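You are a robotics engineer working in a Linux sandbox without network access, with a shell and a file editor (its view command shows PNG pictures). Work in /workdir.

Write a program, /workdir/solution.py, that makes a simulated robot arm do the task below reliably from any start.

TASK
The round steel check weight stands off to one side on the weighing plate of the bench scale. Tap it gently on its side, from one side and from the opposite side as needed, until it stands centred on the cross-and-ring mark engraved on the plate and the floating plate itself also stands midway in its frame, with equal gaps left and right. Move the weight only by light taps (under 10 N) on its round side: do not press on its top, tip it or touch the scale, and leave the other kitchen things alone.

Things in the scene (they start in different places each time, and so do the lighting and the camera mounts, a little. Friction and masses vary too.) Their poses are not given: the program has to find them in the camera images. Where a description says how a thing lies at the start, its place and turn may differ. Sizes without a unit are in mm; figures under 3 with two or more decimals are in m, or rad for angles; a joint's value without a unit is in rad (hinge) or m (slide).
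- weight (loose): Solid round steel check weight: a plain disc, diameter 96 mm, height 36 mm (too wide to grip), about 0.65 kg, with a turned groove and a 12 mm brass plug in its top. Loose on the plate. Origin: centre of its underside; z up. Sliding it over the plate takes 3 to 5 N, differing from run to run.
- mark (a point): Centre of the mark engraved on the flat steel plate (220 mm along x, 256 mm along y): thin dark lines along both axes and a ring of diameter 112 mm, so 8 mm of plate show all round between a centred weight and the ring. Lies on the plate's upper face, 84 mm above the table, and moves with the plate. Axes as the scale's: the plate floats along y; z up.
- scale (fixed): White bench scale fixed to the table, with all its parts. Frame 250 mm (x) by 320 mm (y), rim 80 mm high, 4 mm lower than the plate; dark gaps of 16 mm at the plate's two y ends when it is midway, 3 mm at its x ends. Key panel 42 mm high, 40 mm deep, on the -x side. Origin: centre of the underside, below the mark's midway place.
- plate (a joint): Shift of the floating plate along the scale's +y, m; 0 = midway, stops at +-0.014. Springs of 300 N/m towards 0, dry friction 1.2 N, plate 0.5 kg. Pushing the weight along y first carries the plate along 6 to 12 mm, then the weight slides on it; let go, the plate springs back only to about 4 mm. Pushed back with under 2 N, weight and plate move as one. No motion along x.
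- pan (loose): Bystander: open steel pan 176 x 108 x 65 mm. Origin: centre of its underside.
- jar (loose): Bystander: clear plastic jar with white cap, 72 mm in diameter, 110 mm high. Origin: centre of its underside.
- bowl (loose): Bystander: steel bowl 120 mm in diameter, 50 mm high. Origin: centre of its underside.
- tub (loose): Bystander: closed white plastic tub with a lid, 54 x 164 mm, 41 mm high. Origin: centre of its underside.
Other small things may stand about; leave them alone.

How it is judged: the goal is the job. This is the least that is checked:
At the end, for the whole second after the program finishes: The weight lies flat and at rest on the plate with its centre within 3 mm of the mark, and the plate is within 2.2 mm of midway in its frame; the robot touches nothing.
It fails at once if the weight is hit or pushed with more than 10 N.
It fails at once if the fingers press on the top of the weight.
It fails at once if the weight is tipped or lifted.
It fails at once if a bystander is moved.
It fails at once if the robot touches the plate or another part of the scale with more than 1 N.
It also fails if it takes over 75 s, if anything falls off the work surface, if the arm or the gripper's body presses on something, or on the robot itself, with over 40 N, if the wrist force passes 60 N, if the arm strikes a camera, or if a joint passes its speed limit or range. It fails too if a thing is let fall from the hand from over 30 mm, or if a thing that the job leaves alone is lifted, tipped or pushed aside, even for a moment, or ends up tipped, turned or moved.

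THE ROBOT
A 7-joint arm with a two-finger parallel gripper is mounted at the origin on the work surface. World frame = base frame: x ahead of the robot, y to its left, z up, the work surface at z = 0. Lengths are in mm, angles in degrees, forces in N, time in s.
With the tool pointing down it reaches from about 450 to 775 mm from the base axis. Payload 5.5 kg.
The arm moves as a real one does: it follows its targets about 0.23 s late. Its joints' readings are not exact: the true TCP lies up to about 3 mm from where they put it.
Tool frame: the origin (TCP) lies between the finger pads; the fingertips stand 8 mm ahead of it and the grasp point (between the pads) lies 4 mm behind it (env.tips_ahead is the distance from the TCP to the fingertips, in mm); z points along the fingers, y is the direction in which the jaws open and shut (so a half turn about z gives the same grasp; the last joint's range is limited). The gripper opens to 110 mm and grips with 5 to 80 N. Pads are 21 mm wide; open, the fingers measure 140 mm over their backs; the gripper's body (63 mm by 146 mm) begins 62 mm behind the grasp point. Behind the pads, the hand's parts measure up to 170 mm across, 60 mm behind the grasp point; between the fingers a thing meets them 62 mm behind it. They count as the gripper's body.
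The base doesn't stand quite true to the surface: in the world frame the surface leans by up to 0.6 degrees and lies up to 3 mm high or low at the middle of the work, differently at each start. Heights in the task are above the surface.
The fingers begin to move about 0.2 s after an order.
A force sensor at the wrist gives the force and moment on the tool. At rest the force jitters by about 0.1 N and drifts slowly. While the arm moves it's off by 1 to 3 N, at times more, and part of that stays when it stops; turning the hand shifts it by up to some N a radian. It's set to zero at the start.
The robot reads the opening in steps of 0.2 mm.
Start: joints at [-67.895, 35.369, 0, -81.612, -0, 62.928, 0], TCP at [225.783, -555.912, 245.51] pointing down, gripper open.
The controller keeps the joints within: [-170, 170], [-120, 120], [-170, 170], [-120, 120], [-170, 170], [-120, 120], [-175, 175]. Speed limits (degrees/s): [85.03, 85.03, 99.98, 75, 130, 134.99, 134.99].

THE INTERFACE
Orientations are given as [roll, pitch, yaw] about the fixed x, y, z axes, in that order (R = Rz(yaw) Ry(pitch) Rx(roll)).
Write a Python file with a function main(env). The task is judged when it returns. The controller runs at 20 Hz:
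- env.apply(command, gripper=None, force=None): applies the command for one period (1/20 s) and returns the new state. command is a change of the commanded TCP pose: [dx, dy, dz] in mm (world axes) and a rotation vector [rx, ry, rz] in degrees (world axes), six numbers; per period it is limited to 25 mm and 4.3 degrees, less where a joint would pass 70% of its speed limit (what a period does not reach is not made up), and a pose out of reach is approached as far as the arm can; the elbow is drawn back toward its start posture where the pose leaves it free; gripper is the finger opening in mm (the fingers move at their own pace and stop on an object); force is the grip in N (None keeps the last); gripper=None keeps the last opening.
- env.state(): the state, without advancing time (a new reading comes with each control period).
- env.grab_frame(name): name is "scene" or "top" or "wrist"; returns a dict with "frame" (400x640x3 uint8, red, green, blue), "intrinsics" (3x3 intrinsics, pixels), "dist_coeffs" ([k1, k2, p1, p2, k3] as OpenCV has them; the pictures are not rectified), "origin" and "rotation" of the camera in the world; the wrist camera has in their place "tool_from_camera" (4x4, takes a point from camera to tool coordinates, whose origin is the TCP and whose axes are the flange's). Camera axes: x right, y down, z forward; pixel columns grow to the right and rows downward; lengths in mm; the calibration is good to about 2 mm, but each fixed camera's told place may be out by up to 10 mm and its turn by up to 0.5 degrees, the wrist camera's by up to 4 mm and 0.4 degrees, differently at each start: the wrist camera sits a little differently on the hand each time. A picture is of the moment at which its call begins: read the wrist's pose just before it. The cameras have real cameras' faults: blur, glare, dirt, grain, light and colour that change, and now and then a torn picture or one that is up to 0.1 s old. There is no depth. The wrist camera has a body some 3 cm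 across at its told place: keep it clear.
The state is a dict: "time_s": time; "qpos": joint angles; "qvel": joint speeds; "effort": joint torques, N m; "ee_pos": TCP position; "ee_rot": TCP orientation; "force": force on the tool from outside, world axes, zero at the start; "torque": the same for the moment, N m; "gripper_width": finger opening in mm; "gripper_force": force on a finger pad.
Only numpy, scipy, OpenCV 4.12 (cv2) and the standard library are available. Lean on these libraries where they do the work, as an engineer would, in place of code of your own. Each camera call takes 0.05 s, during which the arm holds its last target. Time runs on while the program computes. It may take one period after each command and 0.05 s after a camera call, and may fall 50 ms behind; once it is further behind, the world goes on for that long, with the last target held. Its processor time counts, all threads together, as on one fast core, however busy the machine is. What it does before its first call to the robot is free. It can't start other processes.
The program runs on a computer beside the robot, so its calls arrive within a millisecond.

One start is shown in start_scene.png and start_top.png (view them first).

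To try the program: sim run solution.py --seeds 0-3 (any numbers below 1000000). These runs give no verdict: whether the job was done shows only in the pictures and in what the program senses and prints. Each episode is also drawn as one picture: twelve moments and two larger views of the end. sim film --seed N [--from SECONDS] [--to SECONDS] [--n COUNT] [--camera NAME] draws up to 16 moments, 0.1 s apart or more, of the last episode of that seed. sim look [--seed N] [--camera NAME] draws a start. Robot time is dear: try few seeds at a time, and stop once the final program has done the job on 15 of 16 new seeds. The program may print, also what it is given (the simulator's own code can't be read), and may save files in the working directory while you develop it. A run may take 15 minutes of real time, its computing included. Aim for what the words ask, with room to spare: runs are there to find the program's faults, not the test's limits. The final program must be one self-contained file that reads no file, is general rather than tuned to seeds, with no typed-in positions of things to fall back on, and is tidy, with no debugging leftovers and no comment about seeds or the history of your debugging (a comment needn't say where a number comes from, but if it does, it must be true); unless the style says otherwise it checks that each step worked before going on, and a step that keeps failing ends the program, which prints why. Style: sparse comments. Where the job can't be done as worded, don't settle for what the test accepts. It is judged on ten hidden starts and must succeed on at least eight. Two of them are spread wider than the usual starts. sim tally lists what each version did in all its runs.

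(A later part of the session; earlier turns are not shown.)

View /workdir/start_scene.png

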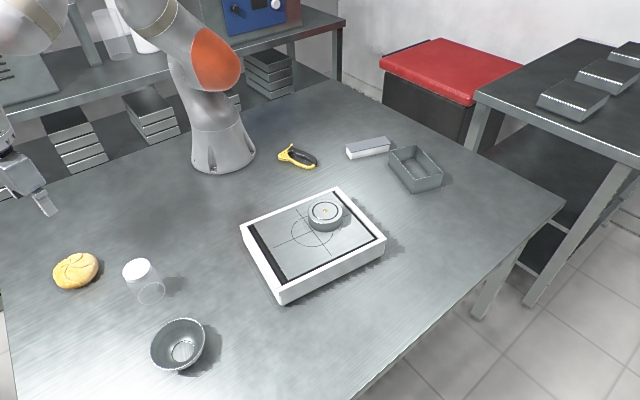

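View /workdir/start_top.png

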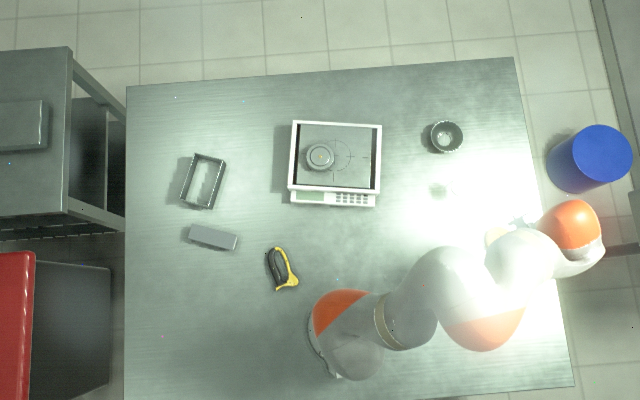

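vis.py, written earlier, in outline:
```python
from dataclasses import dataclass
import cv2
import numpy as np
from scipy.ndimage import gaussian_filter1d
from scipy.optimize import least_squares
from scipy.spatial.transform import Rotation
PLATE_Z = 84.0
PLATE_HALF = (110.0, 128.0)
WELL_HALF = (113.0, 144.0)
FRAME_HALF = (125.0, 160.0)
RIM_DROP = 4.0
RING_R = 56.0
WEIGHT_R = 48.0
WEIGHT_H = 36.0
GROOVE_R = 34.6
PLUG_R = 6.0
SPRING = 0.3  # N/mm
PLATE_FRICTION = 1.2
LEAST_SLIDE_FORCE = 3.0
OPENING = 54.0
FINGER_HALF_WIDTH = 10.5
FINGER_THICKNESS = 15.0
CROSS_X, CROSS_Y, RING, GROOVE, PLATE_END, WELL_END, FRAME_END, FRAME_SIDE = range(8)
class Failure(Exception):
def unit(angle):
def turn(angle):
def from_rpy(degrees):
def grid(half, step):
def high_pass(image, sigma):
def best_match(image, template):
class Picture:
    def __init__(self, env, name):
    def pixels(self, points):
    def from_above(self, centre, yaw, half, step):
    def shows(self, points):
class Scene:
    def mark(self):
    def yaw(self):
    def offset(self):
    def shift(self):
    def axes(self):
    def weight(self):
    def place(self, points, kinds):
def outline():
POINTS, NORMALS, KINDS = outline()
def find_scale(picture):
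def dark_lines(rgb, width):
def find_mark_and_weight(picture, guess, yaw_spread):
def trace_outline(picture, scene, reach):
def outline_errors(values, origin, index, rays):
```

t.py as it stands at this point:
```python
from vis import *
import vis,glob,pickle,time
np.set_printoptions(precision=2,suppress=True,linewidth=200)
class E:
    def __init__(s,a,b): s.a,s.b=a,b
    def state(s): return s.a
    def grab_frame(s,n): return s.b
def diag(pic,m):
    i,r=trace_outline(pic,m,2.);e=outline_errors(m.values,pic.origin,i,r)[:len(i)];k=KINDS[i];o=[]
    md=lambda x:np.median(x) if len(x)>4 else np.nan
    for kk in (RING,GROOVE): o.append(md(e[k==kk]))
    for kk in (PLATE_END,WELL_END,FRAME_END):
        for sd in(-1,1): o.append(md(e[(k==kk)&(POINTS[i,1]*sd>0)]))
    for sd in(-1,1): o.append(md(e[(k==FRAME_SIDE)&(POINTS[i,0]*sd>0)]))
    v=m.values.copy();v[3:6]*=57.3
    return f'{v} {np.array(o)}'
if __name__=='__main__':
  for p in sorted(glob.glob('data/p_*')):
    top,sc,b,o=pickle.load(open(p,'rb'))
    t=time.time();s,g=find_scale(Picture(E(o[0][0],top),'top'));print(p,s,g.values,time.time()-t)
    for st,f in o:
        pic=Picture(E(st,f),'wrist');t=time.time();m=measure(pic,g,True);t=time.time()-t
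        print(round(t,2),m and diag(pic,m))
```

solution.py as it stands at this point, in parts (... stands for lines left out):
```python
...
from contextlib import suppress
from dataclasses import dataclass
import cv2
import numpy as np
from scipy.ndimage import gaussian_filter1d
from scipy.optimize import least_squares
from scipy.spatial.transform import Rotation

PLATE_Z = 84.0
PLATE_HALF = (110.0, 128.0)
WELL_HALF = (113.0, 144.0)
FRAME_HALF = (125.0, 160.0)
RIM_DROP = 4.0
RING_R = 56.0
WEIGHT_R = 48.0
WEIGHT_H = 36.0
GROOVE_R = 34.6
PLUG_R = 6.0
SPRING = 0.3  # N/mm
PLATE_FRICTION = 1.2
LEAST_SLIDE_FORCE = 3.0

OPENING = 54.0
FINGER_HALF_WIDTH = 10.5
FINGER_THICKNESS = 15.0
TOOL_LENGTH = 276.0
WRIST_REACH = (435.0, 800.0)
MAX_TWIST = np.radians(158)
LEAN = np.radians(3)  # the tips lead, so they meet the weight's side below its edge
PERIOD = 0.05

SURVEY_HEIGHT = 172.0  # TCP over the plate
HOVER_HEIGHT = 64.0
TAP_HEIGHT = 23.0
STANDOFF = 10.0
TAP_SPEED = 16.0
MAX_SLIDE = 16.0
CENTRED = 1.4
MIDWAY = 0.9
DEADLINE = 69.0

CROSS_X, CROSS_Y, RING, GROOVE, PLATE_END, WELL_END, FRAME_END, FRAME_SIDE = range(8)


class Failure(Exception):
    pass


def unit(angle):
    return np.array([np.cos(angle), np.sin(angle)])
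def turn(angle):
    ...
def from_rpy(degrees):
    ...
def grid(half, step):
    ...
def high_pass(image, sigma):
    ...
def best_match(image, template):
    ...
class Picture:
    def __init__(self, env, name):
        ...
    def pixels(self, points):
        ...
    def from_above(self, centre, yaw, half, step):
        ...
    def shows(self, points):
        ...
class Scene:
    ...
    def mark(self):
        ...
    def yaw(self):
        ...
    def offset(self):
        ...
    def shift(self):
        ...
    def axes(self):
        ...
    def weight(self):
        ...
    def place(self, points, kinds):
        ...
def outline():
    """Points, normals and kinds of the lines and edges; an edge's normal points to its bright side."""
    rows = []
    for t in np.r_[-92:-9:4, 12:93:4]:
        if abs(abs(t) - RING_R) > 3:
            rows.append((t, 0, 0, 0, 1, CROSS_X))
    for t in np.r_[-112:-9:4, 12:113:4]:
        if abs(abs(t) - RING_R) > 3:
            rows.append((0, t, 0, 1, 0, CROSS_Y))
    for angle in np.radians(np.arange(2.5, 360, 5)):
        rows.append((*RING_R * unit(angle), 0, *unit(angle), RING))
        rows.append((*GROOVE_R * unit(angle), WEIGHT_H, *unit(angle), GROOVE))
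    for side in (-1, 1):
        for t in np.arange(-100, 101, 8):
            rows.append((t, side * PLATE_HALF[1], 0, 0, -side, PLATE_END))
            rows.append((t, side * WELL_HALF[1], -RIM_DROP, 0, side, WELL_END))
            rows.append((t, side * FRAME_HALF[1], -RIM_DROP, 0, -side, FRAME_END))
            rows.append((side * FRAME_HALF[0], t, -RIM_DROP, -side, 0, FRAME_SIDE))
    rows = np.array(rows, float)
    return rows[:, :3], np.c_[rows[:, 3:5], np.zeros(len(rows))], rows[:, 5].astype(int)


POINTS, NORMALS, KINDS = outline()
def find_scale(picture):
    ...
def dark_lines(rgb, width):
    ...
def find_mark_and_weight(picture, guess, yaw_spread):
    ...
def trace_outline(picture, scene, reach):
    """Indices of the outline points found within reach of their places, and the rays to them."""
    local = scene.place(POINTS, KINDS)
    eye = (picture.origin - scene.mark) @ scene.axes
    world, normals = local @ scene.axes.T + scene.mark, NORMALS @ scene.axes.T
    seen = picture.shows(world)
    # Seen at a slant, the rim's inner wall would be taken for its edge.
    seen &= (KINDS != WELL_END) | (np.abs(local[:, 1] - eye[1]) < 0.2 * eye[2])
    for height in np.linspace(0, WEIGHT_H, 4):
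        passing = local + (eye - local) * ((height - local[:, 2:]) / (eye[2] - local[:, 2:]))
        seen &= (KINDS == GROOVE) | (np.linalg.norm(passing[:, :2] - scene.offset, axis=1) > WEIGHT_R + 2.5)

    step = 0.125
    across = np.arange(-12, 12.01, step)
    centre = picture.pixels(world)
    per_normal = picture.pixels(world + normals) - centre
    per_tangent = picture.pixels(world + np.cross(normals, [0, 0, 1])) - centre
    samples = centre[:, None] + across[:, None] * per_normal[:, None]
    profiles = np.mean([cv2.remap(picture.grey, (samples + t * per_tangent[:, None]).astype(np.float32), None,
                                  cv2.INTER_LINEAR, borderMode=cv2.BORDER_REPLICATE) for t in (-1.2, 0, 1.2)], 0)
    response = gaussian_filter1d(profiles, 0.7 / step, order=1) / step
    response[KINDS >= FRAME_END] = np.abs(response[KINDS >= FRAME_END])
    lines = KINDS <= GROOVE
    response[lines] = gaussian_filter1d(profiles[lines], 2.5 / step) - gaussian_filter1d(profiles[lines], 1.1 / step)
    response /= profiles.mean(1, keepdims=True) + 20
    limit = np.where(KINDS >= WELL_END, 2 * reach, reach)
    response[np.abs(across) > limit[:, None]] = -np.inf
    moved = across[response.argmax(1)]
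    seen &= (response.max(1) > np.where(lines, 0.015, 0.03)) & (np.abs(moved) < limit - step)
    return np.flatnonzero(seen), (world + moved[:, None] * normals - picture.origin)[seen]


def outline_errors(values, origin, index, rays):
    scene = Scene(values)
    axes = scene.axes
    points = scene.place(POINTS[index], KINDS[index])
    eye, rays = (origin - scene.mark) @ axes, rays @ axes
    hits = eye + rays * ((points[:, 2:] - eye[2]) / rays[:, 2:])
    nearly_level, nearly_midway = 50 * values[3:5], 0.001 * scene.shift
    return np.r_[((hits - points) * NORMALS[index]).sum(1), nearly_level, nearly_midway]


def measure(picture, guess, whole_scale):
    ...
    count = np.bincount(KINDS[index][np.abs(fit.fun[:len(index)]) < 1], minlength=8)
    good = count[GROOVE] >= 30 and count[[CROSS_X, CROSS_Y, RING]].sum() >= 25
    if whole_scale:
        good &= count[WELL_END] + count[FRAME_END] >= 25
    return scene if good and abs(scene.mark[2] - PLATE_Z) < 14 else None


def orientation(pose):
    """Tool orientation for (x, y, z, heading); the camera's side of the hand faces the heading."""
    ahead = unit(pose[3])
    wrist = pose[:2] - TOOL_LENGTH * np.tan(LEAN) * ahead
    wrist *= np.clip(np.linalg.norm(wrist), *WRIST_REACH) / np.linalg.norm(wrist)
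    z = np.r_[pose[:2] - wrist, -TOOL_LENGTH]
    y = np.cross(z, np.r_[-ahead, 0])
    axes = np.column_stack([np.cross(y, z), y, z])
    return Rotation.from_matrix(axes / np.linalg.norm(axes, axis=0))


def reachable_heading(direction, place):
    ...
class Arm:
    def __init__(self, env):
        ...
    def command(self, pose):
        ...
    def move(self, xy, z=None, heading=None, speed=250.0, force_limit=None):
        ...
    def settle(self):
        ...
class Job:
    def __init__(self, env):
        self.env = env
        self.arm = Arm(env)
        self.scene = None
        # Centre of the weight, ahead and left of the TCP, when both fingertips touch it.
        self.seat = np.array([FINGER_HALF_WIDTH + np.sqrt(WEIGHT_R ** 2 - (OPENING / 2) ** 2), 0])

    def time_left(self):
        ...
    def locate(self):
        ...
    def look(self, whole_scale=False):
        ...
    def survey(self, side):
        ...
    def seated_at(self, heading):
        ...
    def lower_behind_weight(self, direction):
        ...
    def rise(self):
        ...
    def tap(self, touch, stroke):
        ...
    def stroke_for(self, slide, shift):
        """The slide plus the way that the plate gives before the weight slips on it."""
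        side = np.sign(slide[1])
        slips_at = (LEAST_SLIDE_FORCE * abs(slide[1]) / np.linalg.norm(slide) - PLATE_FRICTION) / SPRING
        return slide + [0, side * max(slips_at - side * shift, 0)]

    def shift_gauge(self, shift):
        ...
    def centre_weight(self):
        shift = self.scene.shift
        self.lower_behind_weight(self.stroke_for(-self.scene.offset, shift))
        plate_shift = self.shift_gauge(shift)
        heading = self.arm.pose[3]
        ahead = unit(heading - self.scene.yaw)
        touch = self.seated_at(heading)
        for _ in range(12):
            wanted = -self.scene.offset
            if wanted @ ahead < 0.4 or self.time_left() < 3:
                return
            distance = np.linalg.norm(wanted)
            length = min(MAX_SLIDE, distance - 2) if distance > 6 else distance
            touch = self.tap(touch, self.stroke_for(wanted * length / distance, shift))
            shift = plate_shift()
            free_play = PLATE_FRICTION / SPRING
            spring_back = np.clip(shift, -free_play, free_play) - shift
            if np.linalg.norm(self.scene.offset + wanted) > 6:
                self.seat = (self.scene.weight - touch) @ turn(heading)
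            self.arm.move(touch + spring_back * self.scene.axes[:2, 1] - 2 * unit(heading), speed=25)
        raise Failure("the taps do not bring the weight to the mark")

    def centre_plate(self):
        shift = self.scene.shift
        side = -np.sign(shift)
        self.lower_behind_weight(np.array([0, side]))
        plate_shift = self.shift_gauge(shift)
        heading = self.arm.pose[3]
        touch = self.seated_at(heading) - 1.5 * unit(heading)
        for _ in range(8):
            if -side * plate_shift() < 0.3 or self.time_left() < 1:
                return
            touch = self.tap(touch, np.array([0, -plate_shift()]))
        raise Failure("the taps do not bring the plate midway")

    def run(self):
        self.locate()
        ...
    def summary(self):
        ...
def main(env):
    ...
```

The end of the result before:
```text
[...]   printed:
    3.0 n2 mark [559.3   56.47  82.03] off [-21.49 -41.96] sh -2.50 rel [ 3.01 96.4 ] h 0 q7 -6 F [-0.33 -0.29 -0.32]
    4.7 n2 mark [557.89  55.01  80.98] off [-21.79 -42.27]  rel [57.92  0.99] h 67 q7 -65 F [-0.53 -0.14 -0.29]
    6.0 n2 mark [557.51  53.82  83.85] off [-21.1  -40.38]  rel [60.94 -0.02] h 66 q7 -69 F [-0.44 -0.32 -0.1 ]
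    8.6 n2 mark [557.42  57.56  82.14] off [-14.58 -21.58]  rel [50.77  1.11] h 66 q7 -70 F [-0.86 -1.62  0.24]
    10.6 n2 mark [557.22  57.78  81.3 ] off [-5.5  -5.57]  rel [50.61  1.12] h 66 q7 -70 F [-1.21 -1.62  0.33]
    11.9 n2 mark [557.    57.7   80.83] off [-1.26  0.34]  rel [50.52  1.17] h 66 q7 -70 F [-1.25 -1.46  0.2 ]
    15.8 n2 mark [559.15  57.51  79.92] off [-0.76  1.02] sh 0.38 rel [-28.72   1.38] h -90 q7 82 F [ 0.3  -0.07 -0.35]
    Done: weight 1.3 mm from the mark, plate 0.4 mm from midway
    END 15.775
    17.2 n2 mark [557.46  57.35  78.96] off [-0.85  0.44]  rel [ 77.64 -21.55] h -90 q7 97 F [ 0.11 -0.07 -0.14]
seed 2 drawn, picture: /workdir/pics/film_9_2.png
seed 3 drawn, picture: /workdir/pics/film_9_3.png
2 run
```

```bash
cd /workdir; sed -i 's/from vis import/from solution import/; s/import vis,/import /' t.py; cat > t3.py <<'E'
from t import *
import sys
def ov(l):
    pic=Picture(E(l[0],l[1]),'wrist');g=Scene(l[2]);c=find_mark_and_weight(pic,g,0);m=measure(pic,g,l[3])
    print(c.values,m and diag(pic,m))
    I=cv2.resize(l[1]['frame'][...,::-1],None,fx=1.5,fy=1.5,interpolation=2)
    s=m or c
    i,r=trace_outline(pic,s,2. if m else 4.5)
    for q in pic.pixels(s.place(POINTS,KINDS)@s.axes.T+s.mark): cv2.circle(I,tuple(np.clip(q*1.5+.75,-9,9999).astype(int).tolist()),1,(0,0,255),-1)
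    for q in pic.pixels(r+pic.origin): cv2.circle(I,tuple((q*1.5+.75).astype(int).tolist()),1,(0,255,0),-1)
    return I
if __name__=='__main__':
    I=[ov(pickle.load(open(glob.glob('data/r_'+a.split(':')[0]+'*')[0],'rb'))[int(a.split(':')[1])]) for a in sys.argv[1:]]
    cv2.imwrite('m.png',np.vstack([np.hstack(I[i:i+2]) for i in range(0,len(I),2)]))
E
ls data; python3 t3.py 577:5 557:5 557:11 557:13
```

View /workdir/m.png

View /workdir/pics/film_9_3.png

```text
p_556_46_3.pkl
p_571_166_18.pkl
p_571_37_-9.pkl
p_586_49_-14.pkl
p_619_-35_-21.pkl
p_679_19_-18.pkl
r_559_58.pkl
r_576_51.pkl
Traceback (most recent call last):
  File "/workdir/t3.py", line 13, in <module>
    I=[ov(pickle.load(open(glob.glob('data/r_'+a.split(':')[0]+'*')[0],'rb'))[int(a.split(':')[1])]) for a in sys.argv[1:]]
                           ~~~~~~~~~~~~~~~~~~~~~~~~~~~~~~~~~~~~~~~~^^^
IndexError: list index out of range
```

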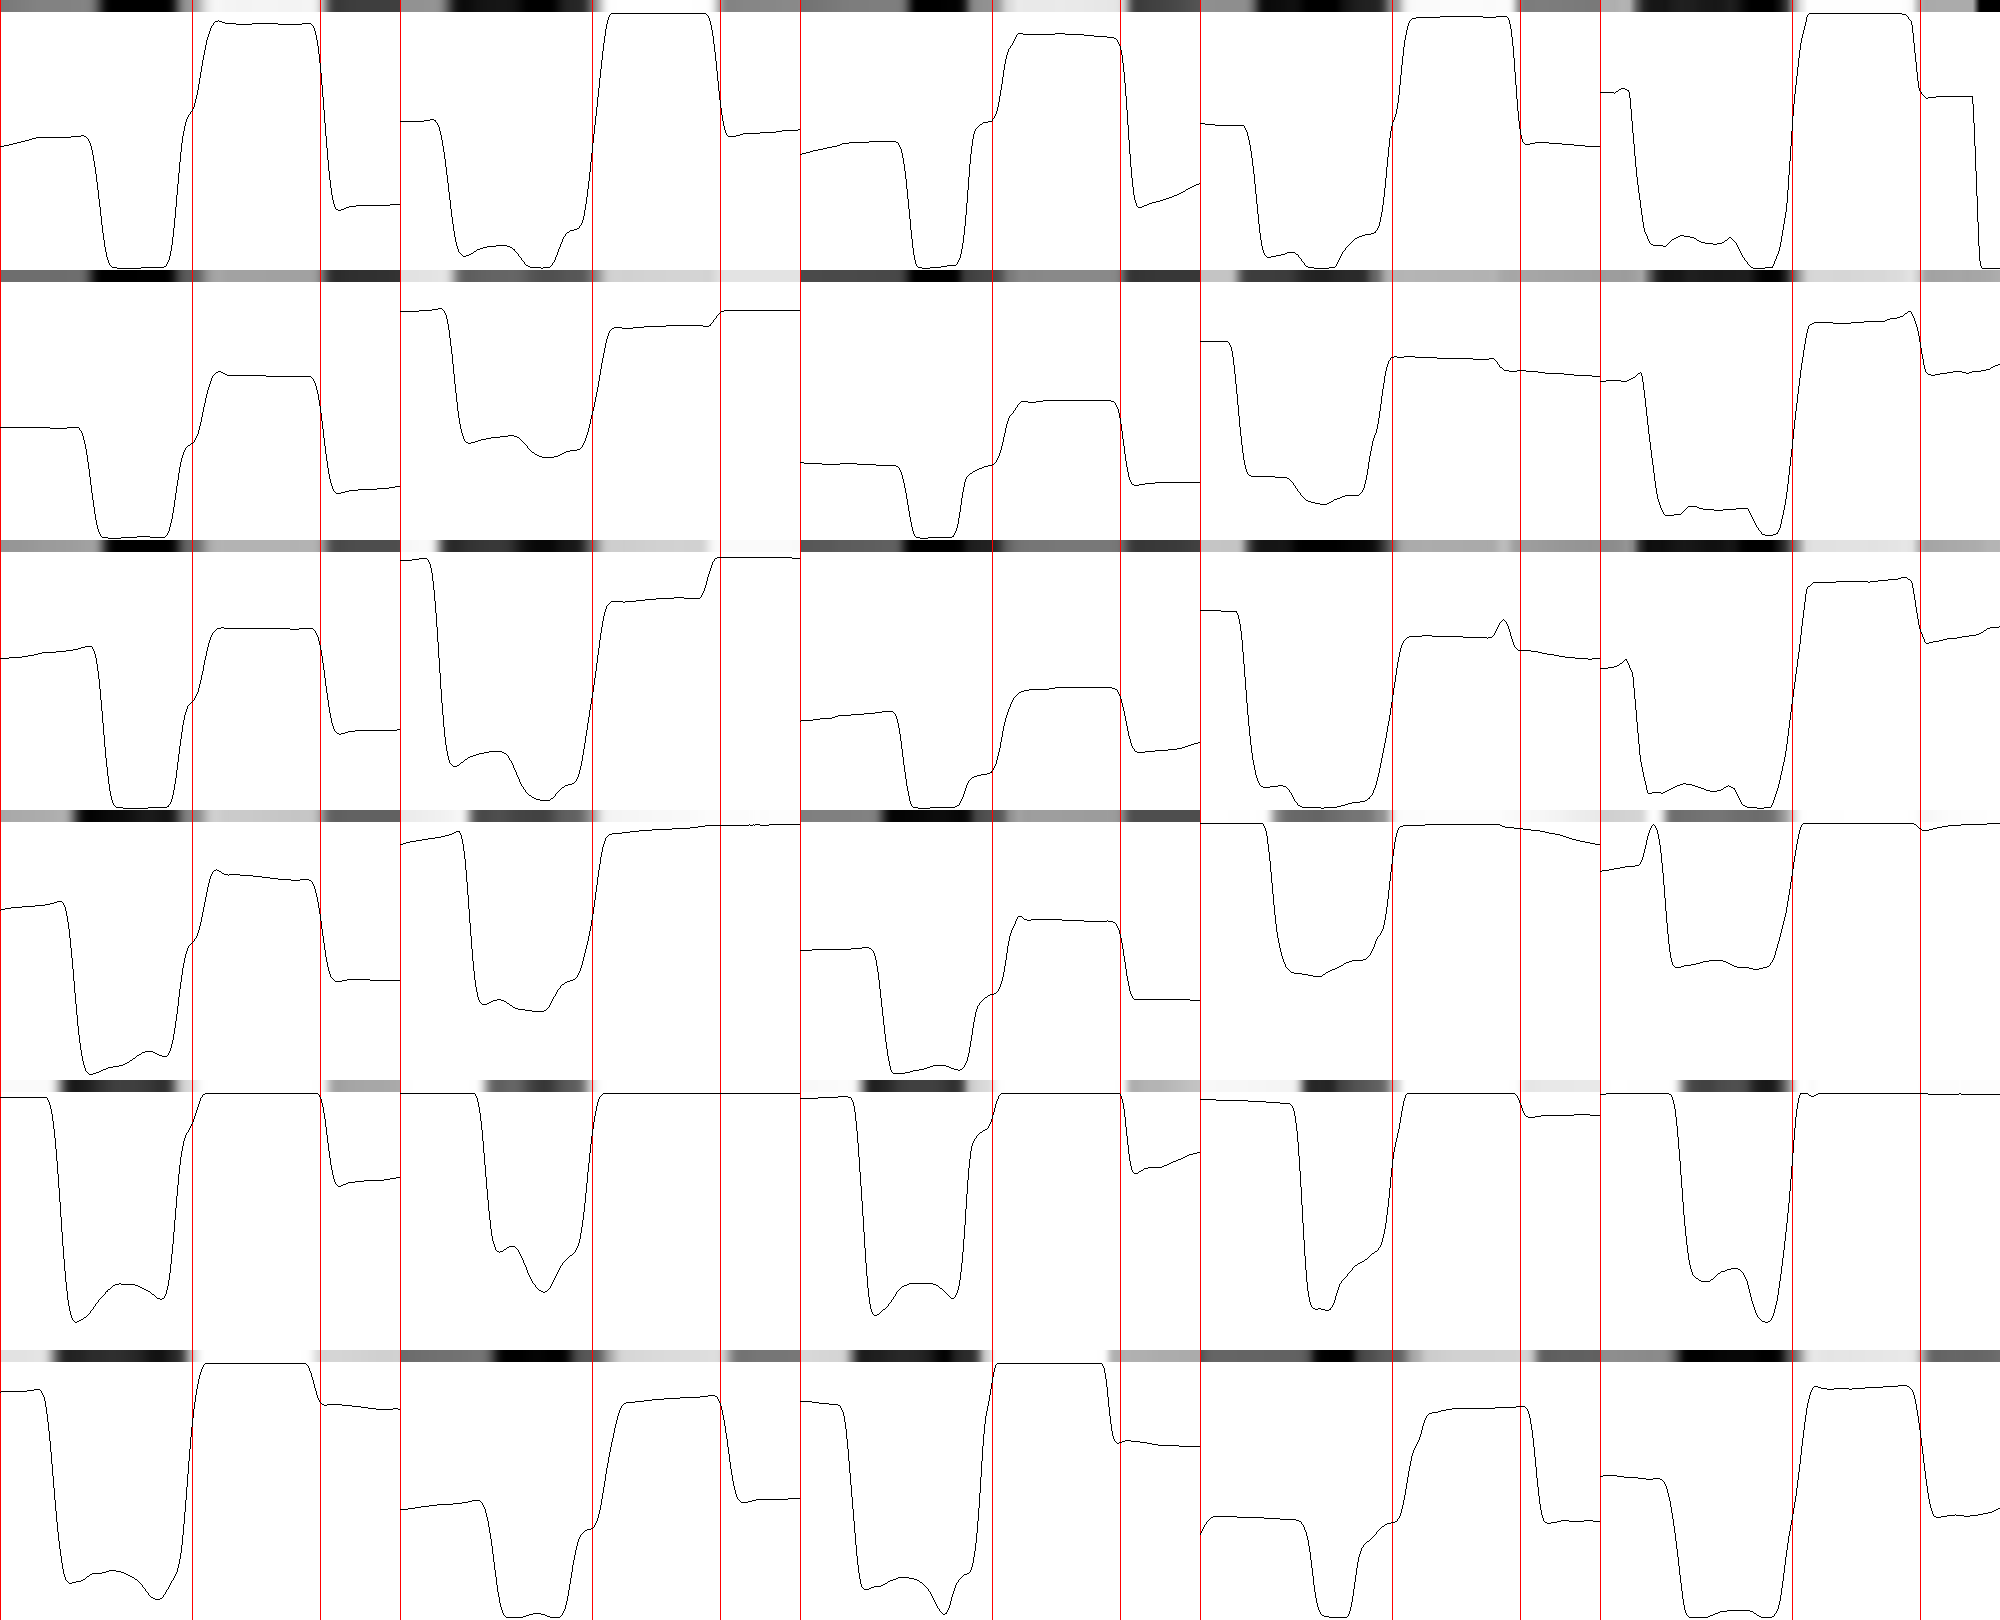

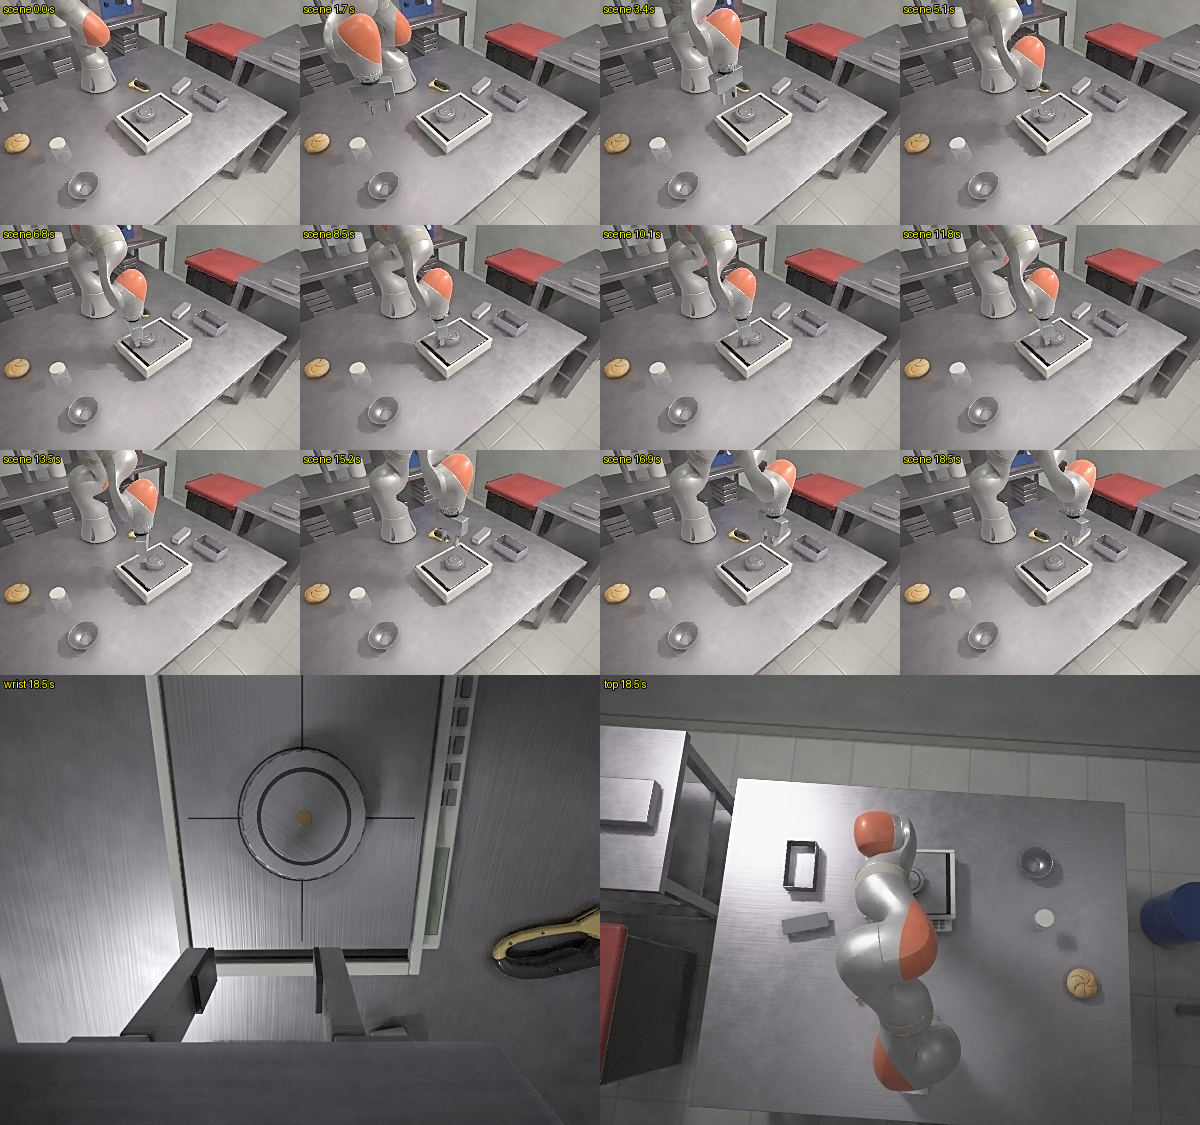

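```bash
cd /workdir; python3 t3.py 576:5 559:5 559:11 559:13
```

View /workdir/m.png

```text
[576.19  51.28  79.17   0.01   0.    -0.3   32.    54.     0.  ] None
[557.94  54.01  80.98   0.01  -0.01   0.05 -22.   -42.     0.  ] [557.52  53.83  83.86   2.36  -0.27   2.72 -21.1  -40.36  -0.86] [-0.13 -0.13 -0.12   nan   nan   nan -0.     nan -0.88  0.  ]
[557.22  57.78  81.3    0.01   0.     0.05  -1.     0.     0.  ] [557.    57.71  80.82   0.34  -0.29   2.73  -1.29   0.32   0.  ] [0.13 0.25 0.12  nan  nan  nan  nan  nan 0.12 0.12]
[559.04  56.8   80.83   0.01  -0.01   0.05  -1.     1.     0.  ] [559.15  57.52  79.95   0.65  -0.98   2.81  -0.78   1.02   0.38] [ 0.37 -0.    0.     nan -0.13   nan -0.12   nan  0.    0.13]
```

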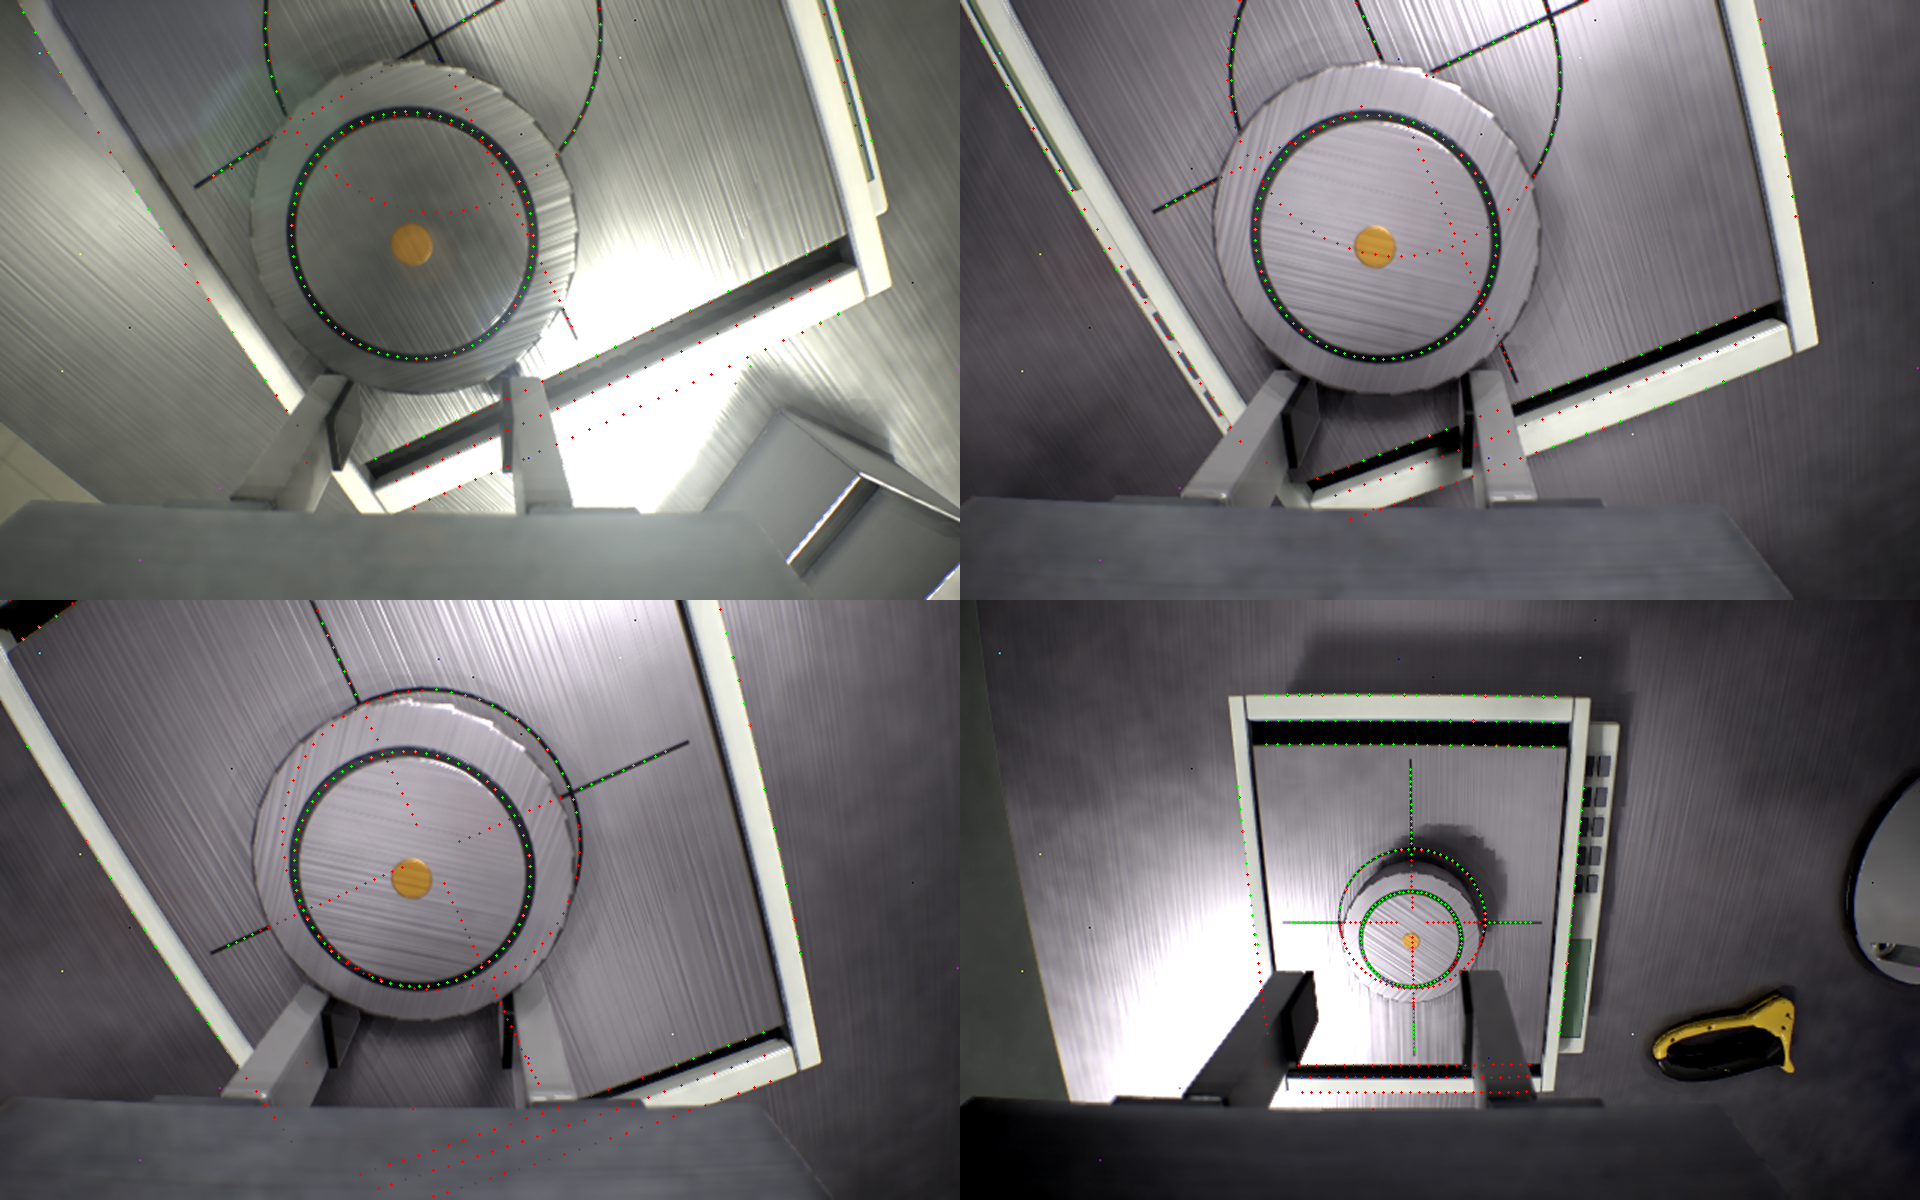

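```bash
cd /workdir; python3 - <<'E'
s=open('solution.py').read()
def rep(a,b):
    global s
    assert a in s,a
    s=s.replace(a,b)
rep("np.where(KINDS >= WELL_END, 2 * reach, reach)","np.where(np.isin(KINDS, GAP_KINDS), 1.6 * reach, reach)")
rep("= range(8)\n","= range(8)\nGAP_KINDS = [WELL_END, FRAME_END]\n")
a=s.index("def outline_errors");b=s.index("def orientation")
s=s[:a]+'''def outline_errors(scene, origin, index, rays):
    axes = scene.axes
    points = scene.place(POINTS[index], KINDS[index])
    eye, rays = (origin - scene.mark) @ axes, rays @ axes
    hits = eye + rays * ((points[:, 2:] - eye[2]) / rays[:, 2:])
    return ((hits - points) * NORMALS[index]).sum(1)


def measure(picture, guess, whole_scale):
    """Fit the scene to a wrist picture, or None. The scale's angles and the shift need the whole scale in view."""
    scene = find_mark_and_weight(picture, guess, 3 if whole_scale else 0)
    free = list(range(9)) if whole_scale else [0, 1, 2, 6, 7]

    def errors(values, index, rays):
        scene.values[free] = values
        return np.r_[outline_errors(scene, picture.origin, index, rays), LEVEL_PRIOR * scene.values[3:5]]

    for reach in (4.5, 3.0, 2.0):
        index, rays = trace_outline(picture, scene, reach)
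        used = whole_scale | (KINDS[index] < WELL_END)
        index, rays = index[used], rays[used]
        if len(index) < 50:
            return None
        fit = least_squares(errors, scene.values[free], args=(index, rays), x_scale="jac",
                            loss="soft_l1", f_scale=0.3, ftol=1e-3, max_nfev=25)
        scene.values[free] = fit.x
    count = np.bincount(KINDS[index][np.abs(fit.fun[:len(index)]) < 1], minlength=8)
    good = count[GROOVE] >= 30 and count[[CROSS_X, CROSS_Y, RING, PLATE_END]].sum() >= 18
    if whole_scale:
        good &= count[GAP_KINDS].sum() >= 20
    return scene if good and abs(scene.mark[2] - PLATE_Z) < 16 else None


'''+s[b:]
rep("LEAST_SLIDE_FORCE = 3.0\n","LEVEL_PRIOR = 50.0  # mm of fitting error per radian of the scale's tilt\n")
rep("LEAST_SLIDE_FORCE *","self.slide_force *")
rep("        self.scene = None\n","        self.scene = None\n        self.slide_force = PLATE_FRICTION  # raised as the plate is seen to give\n")
rep("""            shift = plate_shift()
""","""            before, shift = shift, plate_shift()
            if abs(shift - before) > 1:
                self.slide_force = max(self.slide_force, PLATE_FRICTION + SPRING * shift * np.sign(wanted[1]))
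""")
rep("""            touch = self.tap(touch, np.array([0, -plate_shift()]))
""","""            touch = self.tap(touch, np.array([0, -plate_shift()]))
            self.arm.move(touch - 2 * unit(heading), speed=25)
            if np.linalg.norm(self.scene.offset - offset) > 1:
                raise Failure("the weight slid instead of taking the plate along")
""")
rep("        touch = self.seated_at(heading) - 1.5","        offset = self.scene.offset\n        touch = self.seated_at(heading) - 1.5")
rep("MAX_SLIDE = 16.0","MAX_SLIDE = 12.0")
open('solution.py','w').write(s)
E
sed -i 's/outline_errors(m.values/outline_errors(m/' t.py
cat > t4.py <<'E'
from t import *
import solution as S
V=[]
for k,p in enumerate(sorted(glob.glob('data/p_*'))):
    top,sc,b,o=pickle.load(open(p,'rb'));s,g=find_scale(Picture(E(o[0][0],top),'top'))
    for j,(st,f) in enumerate(o):
        pic=Picture(E(st,f),'wrist');g=measure(pic,g,j in(0,3));print(diag(pic,g));V.append((k,pic,g,*trace_outline(pic,g,1.5)))
P0=POINTS.copy()
def res(x):
    P=P0.copy()
    for kk,d in zip((RING,GROOVE,PLATE_END,WELL_END,FRAME_END,FRAME_SIDE),x): P[KINDS==kk]+=d*NORMALS[KINDS==kk]
    P[KINDS==GROOVE,2]+=x[6];P[KINDS<=RING,2]+=x[7];S.POINTS=P
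    sh=x[8:32].reshape(6,4);po=x[32:].reshape(-1,6)
    return np.concatenate([np.r_[outline_errors(Scene(np.r_[q,sh[k,:3]]),pic.origin,i,r),[(q[2]-sh[k,3])*.5]*10] for q,(k,pic,g,i,r) in zip(po,V)])
x=np.r_[np.zeros(8),np.ravel([v[2].values[[6,7,8,2]] for v in V[::4]]),np.ravel([v[2].values[:6] for v in V])]
f=least_squares(res,x,loss='soft_l1',f_scale=.2,x_scale='jac',max_nfev=15);print(f.x[:8]);print(f.x[8:32].reshape(6,4));print(f.x[32:].reshape(-1,6)[:,3:]*57.3)
E
python3 t4.py
```

```text
[557.52  56.73  80.36   0.59  -0.73   2.76 -21.75 -42.23  -2.99] [ 0.25  0.12  0.31  0.44   nan   nan -0.12 -0.12  0.5  -0.12]
[557.7   55.15  80.41   0.59  -0.73   2.76 -21.61 -42.37   0.  ] [ 0.38  0.13  0.25  0.38   nan   nan  2.62 -2.88  0.25   nan]
[556.73  55.06  81.72   0.59  -0.73   2.76 -21.52 -42.12   0.  ] [0.12 0.12 0.5   nan  nan  nan  nan  nan 0.81 1.  ]
[555.9   55.17  80.17   0.17  -0.63   2.79 -21.57 -42.49  -3.44] [ 0.38  0.12  0.5   0.19   nan   nan -0.25 -0.13  0.12  0.12]
[580.4  151.99  79.63   0.44   0.32  17.59   3.5  -18.49  -1.47] [ 0.38  0.13  0.25  0.5    nan   nan -0.13 -0.13  0.12 -0.  ]
[581.   150.71  80.08   0.44   0.32  17.59   3.54 -18.68   0.  ] [ 0.38  0.25  0.12  0.5    nan   nan  1.37 -1.63 -0.25   nan]
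[580.84 145.58  82.14   0.44   0.32  17.59   3.58 -18.09   0.  ] [ 0.   -0.12   nan   nan   nan   nan   nan   nan  0.75  1.5 ]
[580.26 145.56  79.82   0.31   0.55  17.57   3.45 -18.6   -2.25] [0.25 0.13 0.13 0.    nan 0.25  nan 0.13 0.12 0.12]
[579.99  37.72  76.96   0.95  -0.18  -9.31  31.65   7.7   -3.06] [ 0.5   0.13  0.5   0.5    nan   nan -0.   -0.    0.   -0.13]
[579.91  36.4   77.23   0.95  -0.18  -9.31  32.02   7.8    0.  ] [ 0.38  0.25  0.25  0.5    nan   nan  2.62   nan -0.38   nan]
[578.13  40.71  78.48   0.95  -0.18  -9.31  31.75   7.41   0.  ] [0.13 0.   0.62  nan  nan  nan  nan  nan 0.5  0.75]
[577.6   41.23  77.16   0.78  -0.1   -9.29  31.74   7.16  -3.51] [ 0.25  0.12  0.56  0.     nan   nan -0.13 -0.12  0.25  0.25]
[573.8   50.24  79.07   0.78  -0.16 -17.09  31.44  54.29   0.46] [ 0.5   0.12  0.5   0.25   nan   nan  0.   -0.06  0.31 -0.25]
[573.7   49.23  79.44   0.78  -0.16 -17.09  31.83  54.52   0.  ] [ 0.5   0.13  0.12  0.37   nan   nan -0.75  0.62   nan   nan]
[576.26  46.59  81.12   0.78  -0.16 -17.09  31.42  53.79   0.  ] [ 0.12 -0.     nan   nan   nan   nan   nan   nan  1.25  0.88]
[575.81  47.07  79.72   0.77  -0.41 -17.06  31.74  53.91  -0.19] [ 0.37  0.12  0.75 -0.12   nan  0.12 -0.31  0.13  0.38  0.25]
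[615.93 -30.7   83.99   0.96   0.29 -19.85   3.46 -42.35   2.5 ] [ 0.25  0.    0.25  0.37   nan   nan -0.06 -0.88   nan -0.19]
[615.75 -32.41  84.22   0.96   0.29 -19.85   3.49 -42.36   0.  ] [ 0.44  0.13  0.12  0.25   nan   nan -2.75  1.75   nan   nan]
[617.21 -34.53  86.02   0.96   0.29 -19.85   3.6  -41.94   0.  ] [ 0.   0.   nan  nan  nan  nan  nan  nan -1.5  1. ]
[616.16 -33.8   84.76   0.43   0.6  -19.83   3.68 -42.41   2.17] [ 0.13 -0.12  1.    0.25   nan  0.06 -0.56 -0.88  0.5   0.12]
[694.62  25.24  78.82   0.45   0.58 -17.13 -15.29  49.97   1.12] [ 0.38  0.12  0.38  0.38   nan   nan -0.37 -0.12  0.31  0.25]
[694.98  23.99  79.33   0.45   0.58 -17.13 -15.24  50.17   0.  ] [ 0.5   0.13  0.25  0.5    nan   nan -1.62  1.13  0.06   nan]
[693.41  24.46  80.77   0.45   0.58 -17.13 -15.02  49.86   0.  ] [ 0.25 -0.12  0.25   nan   nan   nan   nan   nan  1.13  0.75]
[692.93  24.71  79.16   0.02   0.59 -17.12 -15.24  49.63   0.73] [ 0.38  0.06  0.62 -0.     nan   nan -0.5  -0.13  0.25  0.37]
[-0.03 -0.23  0.79 -0.08  0.36  0.61  1.43  1.19]
[[-21.28 -41.76  -3.04  81.24]
 [  3.52 -17.98  -1.64  81.04]
 [ 31.28   7.44  -3.14  78.19]
 [ 31.34  53.63   0.34  80.33]
 [  3.69 -41.7    2.42  85.22]
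 [-14.98  49.23   1.15  80.13]]
[[  0.69  -0.67   2.75]
 [  0.72  -0.55   2.68]
 [  0.23  -0.58   2.7 ]
 [  0.27  -0.6    2.79]
 [  0.58   0.5   17.57]
 [  0.51   0.5   17.52]
 [  0.21   0.58  17.5 ]
 [  0.23   0.57  17.58]
 [  0.88   0.05  -9.28]
 [  0.88   0.1   -9.33]
 [  0.73   0.07  -9.34]
 [  0.87   0.04  -9.3 ]
 [  0.74  -0.08 -17.04]
 [  0.63  -0.06 -17.14]
 [  0.77  -0.13 -17.11]
 [  0.77  -0.25 -17.06]
 [  1.19   0.19 -19.84]
 [  1.17   0.22 -19.87]
 [  0.56   0.49 -19.88]
 [  0.43   0.48 -19.83]
 [  0.4    0.65 -17.1 ]
 [  0.41   0.47 -17.18]
 [ -0.1    0.52 -17.2 ]
 [ -0.04   0.54 -17.11]]
```

```bash
cd /workdir; python3 - <<'E'
s=open('solution.py').read()
def rep(a,b):
    global s
    assert a in s,a
    s=s.replace(a,b)
rep("GROOVE_R = 34.6","GROOVE_R = 34.4")
rep("RIM_DROP = 4.0\n","RIM_DROP = 4.0\nEDGE_INSET, EDGE_DROP = 0.5, 1.0  # where a rounded edge appears\n")
rep("""    return rows[:, :3], np.c_[rows[:, 3:5], np.zeros(len(rows))], rows[:, 5].astype(int)
""","""    points, normals, kinds = rows[:, :3], np.c_[rows[:, 3:5], np.zeros(len(rows))], rows[:, 5].astype(int)
    rounded = np.isin(kinds, [PLATE_END, FRAME_END, FRAME_SIDE])
    points[rounded] += EDGE_INSET * normals[rounded] - [0, 0, EDGE_DROP]
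    return points, normals, kinds
""")
open('solution.py','w').write(s)
s=open('dbg.txt').read()
rep("<68:\n","<62:\n        j.survey(-np.sign(h-m.yaw));h=j.arm.pose[3]\n")
open('dbg.txt','w').write(s)
E
rm data/r_*; cat solution.py dbg.txt > dev.py; sim run dev.py --seeds 0,2,4,5
```

```text
seed 0: ran (31.21 s, 0.36 s of it while the program computed)
  peaks (forces smoothed over 0.04 s; joint_speed as a share of its limit): {'wrist_N': 1.71, 'joint_speed': 0.54}
  printed:
    2.9 n2 mark [617.42 -32.36  87.89] off [  3.71 -41.94] sh 1.77 rel [23.81 88.54] h -1 q7 11 F [-0.88 -0.35 -0.17]
    5.0 n2 mark [617.8  -35.1   86.55] off [  3.79 -41.59]  rel [57.98 -1.17] h 95 q7 -79 F [-1.24 -2.11 -0.13]
    6.3 n2 mark [617.97 -35.46  86.52] off [  3.79 -41.48]  rel [59.98 -0.26] h 95 q7 -83 F [-1.27 -2.08 -0.17]
    8.2 n2 mark [617.78 -35.31  86.25] off [  3.23 -31.11]  rel [48.66 -0.17] h 95 q7 -85 F [-1.45 -3.4   0.08]
    9.8 n2 mark [617.63 -35.17  86.03] off [  2.16 -19.27]  rel [48.66 -0.15] h 95 q7 -85 F [-1.66 -3.7   0.21]
    11.3 n2 mark [617.51 -35.04  85.9 ] off [ 0.99 -7.39]  rel [48.69 -0.16] h 95 q7 -85 F [-1.68 -3.57  0.25]
    12.4 n2 mark [617.47 -34.99  85.9 ] off [ 0.31 -1.99]  rel [48.72 -0.15] h 95 q7 -85 F [-1.68 -3.4   0.15]
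    13.4 n2 mark [617.48 -34.99  85.9 ] off [-0.01  0.03]  rel [48.75 -0.16] h 95 q7 -85 F [-1.56 -3.46  0.07]
    17.8 n2 mark [619.07 -31.51  85.83] off [-0.14 -0.23] sh 1.68 rel [-31.58   0.17] h -90 q7 95 F [ 0.57 -0.4  -0.34]
    19.4 n2 mark [617.23 -31.21  85.24] off [-0.29 -0.23]  rel [59.02 -2.14] h -90 q7 107 F [ 0.63 -0.45 -0.32]
    20.6 n2 mark [616.73 -31.39  85.2 ] off [-0.32 -0.22]  rel [59.02 -0.6 ] h -90 q7 109 F [ 0.96 -0.46 -0.07]
    21.8 n2 mark [616.55 -31.59  85.29] off [-0.16 -0.29]  rel [48.82 -0.1 ] h -90 q7 110 F [ 1.01  0.48 -0.24]
    22.7 n2 mark [616.06 -32.85  85.27] off [-0.13 -0.31]  rel [48.75 -0.11] h -90 q7 111 F [ 1.31  0.82 -0.18]
    25.2 n2 mark [618.39 -32.7   86.05] off [-0.21 -0.39] sh 0.11 rel [-28.53   1.93] h -90 q7 105 F [ 0.83 -0.35 -0.  ]
    Done: weight 0.4 mm from the mark, plate 0.1 mm from midway
    END 25.2083
    28.5 n2 mark [615.49 -34.93  86.17] off [-0.15 -0.18] sh 0.99 rel [-31.25   2.12] h 90 q7 -63 F [-1.33 -2.1  -0.09]
    29.9 n2 mark [616.62 -36.13  86.08] off [ 0.   -0.14]  rel [ 74.04 -18.49] h 90 q7 -76 F [-1.14 -1.71 -0.24]
seed 2: ran (27.11 s, 0.31 s of it while the program computed)
  peaks (forces smoothed over 0.04 s; joint_speed as a share of its limit): {'wrist_N': 1.78, 'joint_speed': 0.58}
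  printed:
    3.1 n2 mark [576.3   48.95  81.43] off [31.22 53.93] sh 0.61 rel [ 45.26 178.55] h 2 q7 13 F [0.05 0.04 0.04]
    5.7 n2 mark [576.67  51.38  80.33] off [31.38 53.62]  rel [58.45 -1.24] h -120 q7 144 F [-0.45 -0.31  0.11]
    7.0 n2 mark [576.41  51.11  80.29] off [31.4  53.62]  rel [60.55  0.04] h -120 q7 146 F [-0.28 -0.31  0.03]
    8.9 n2 mark [576.7   50.97  80.46] off [26.14 45.3 ]  rel [47.84 -0.06] h -120 q7 147 F [ 0.52  0.35 -0.38]
    10.5 n2 mark [576.86  50.9   80.58] off [19.92 34.87]  rel [47.88 -0.09] h -120 q7 147 F [ 0.49  0.34 -0.69]
    12.0 n2 mark [577.    50.78  80.67] off [13.8  24.48]  rel [47.9  -0.08] h -120 q7 147 F [ 0.59  0.42 -0.32]
    13.6 n2 mark [577.14  50.61  80.72] off [ 7.74 14.17]  rel [47.88 -0.07] h -120 q7 147 F [ 0.37  0.33 -0.42]
    15.1 n2 mark [577.22  50.52  80.75] off [1.87 3.72]  rel [47.87 -0.1 ] h -120 q7 146 F [ 0.37  0.61 -0.36]
    16.2 n2 mark [577.29  50.5   80.74] off [-0.05  0.03]  rel [47.83 -0.1 ] h -120 q7 146 F [ 0.27  0.65 -0.14]
    20.9 n2 mark [575.53  47.78  81.24] off [-0.21 -0.08] sh 0.25 rel [-31.19   1.09] h 90 q7 -55 F [-0.49  0.25 -0.14]
    Done: weight 0.2 mm from the mark, plate 0.3 mm from midway
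    END 20.9417
    24.3 n2 mark [577.69  51.09  80.81] off [-0.12  0.3 ] sh 0.20 rel [-32.1    0.96] h -90 q7 105 F [-0.07 -0.2  -0.02]
    25.8 n2 mark [576.15  51.76  80.85] off [-0.19  0.24]  rel [ 73.76 -19.77] h -90 q7 116 F [-0.3  -0.29  0.16]
seed 4: ran (24.34 s, 0.29 s of it while the program computed)
  peaks (forces smoothed over 0.04 s; joint_speed as a share of its limit): {'wrist_N': 1.71, 'joint_speed': 0.58}
  printed:
    3.2 n2 mark [696.29  24.32  82.08] off [-14.94  49.47] sh 1.08 rel [ 20.62 188.03] h -1 q7 14 F [ 0.57 -0.26  0.06]
    5.2 n2 mark [693.7   22.4   79.57] off [-15.17  49.63]  rel [61.91 -2.74] h -73 q7 101 F [ 0.15  0.4  -0.23]
    6.5 n2 mark [693.47  22.05  79.7 ] off [-15.15  49.55]  rel [60.62 -0.23] h -73 q7 102 F [0.11 0.16 0.21]
    8.5 n2 mark [693.49  21.66  80.03] off [-10.99  36.78]  rel [51.13  0.54] h -73 q7 101 F [0.   1.7  0.17]
    10.1 n2 mark [693.57  21.66  80.21] off [-7.63 24.73]  rel [51.11  0.55] h -73 q7 100 F [0.2  1.51 0.12]
    11.7 n2 mark [693.63  21.58  80.38] off [-4.18 12.75]  rel [51.12  0.54] h -73 q7 99 F [-0.02  1.65  0.19]
    13.3 n2 mark [693.68  21.59  80.59] off [-0.7   1.39]  rel [51.11  0.51] h -73 q7 99 F [-0.04  1.68  0.13]
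    14.2 n2 mark [693.72  21.57  80.63] off [-0.04 -0.34]  rel [51.18  0.49] h -73 q7 98 F [0.1  1.49 0.11]
    18.2 n2 mark [692.64  25.04  80.78] off [-0.04 -0.74] sh 0.39 rel [-25.74   2.09] h 90 q7 -63 F [ 1.33  0.12 -0.07]
    Done: weight 0.7 mm from the mark, plate 0.4 mm from midway
    END 18.2417
    21.6 n2 mark [694.86  22.5   80.69] off [ 0.15 -0.47] sh 0.69 rel [-25.75   3.02] h -90 q7 102 F [-0.13  0.61  0.21]
    23.0 n2 mark [693.77  22.39  80.14] off [-0.01 -0.5 ]  rel [ 80.7  -17.15] h -90 q7 113 F [0.01 0.49 0.1 ]
seed 5: ran (30.17 s, 0.27 s of it while the program computed)
  peaks (forces smoothed over 0.04 s; joint_speed as a share of its limit): {'wrist_N': 1.75, 'joint_speed': 0.56}
  printed:
    3.0 n2 mark [582.71  36.56  80.02] off [31.4   7.62] sh -3.15 rel [ 64.37 137.02] h 0 q7 5 F [-0.28 -0.57  0.05]
    5.8 n2 mark [573.04  37.06  78.2 ] off [31.48  7.66]  rel [68.59 -4.62] h -145 q7 154 F [ 0.75 -0.76  0.13]
    7.1 n2 mark [572.81  36.74  78.35] off [31.47  7.69]  rel [60.54  0.15] h -145 q7 156 F [ 0.65 -0.43 -0.05]
    9.0 n2 mark [572.99  36.53  78.5 ] off [16.6   3.41]  rel [53.56 -0.4 ] h -145 q7 158 F [ 1.81 -0.08 -0.13]
    10.6 n2 mark [573.03  36.36  78.6 ] off [4.84 1.04]  rel [53.58 -0.27] h -145 q7 159 F [ 1.98 -0.09 -0.09]
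    11.7 n2 mark [573.09  36.27  78.66] off [-0.06  0.1 ]  rel [53.56 -0.28] h -145 q7 160 F [ 2.09 -0.01 -0.24]
    16.7 n2 mark [577.35  41.93  79.14] off [-0.21 -0.36] sh -3.49 rel [-22.08  -3.08] h 90 q7 -63 F [ 0.28 -1.06 -0.02]
    18.2 n2 mark [578.59  40.72  79.82] off [-0.18 -0.14]  rel [62.81 -1.72] h 90 q7 -76 F [ 0.15 -1.26 -0.05]
    19.4 n2 mark [578.54  40.5   79.79] off [-0.18 -0.06]  rel [63.43 -0.27] h 90 q7 -79 F [ 0.14 -1.1   0.27]
    20.7 n2 mark [578.77  42.68  79.72] off [-0.21 -0.03]  rel [53.8  -0.12] h 90 q7 -80 F [ 0.03 -2.24  0.05]
    21.6 n2 mark [578.95  43.82  79.71] off [-0.21  0.07]  rel [53.75 -0.11] h 90 q7 -81 F [ 0.09 -2.36  0.12]
    24.1 n2 mark [577.99  45.05  79.01] off [-0.25 -0.13] sh -0.22 rel [-27.07   1.39] h 90 q7 -74 F [ 0.16 -1.45 -0.11]
    Done: weight 0.3 mm from the mark, plate 0.2 mm from midway
    END 24.1167
    27.4 n2 mark [577.73  37.62  78.82] off [-0.18  0.09] sh -0.20 rel [-20.72   0.77] h -90 q7 93 F [ 0.29  0.05 -0.16]
    28.9 n2 mark [575.95  38.16  78.76] off [-0.25  0.09]  rel [ 85.04 -20.15] h -90 q7 106 F [ 0.29 -0.1   0.16]
seed 0 drawn, picture: /workdir/pics/film_13_0.png
seed 2 drawn, picture: /workdir/pics/film_13_2.png
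seed 4 drawn, picture: /workdir/pics/film_13_4.png
seed 5 drawn, picture: /workdir/pics/film_13_5.png
4 run
```

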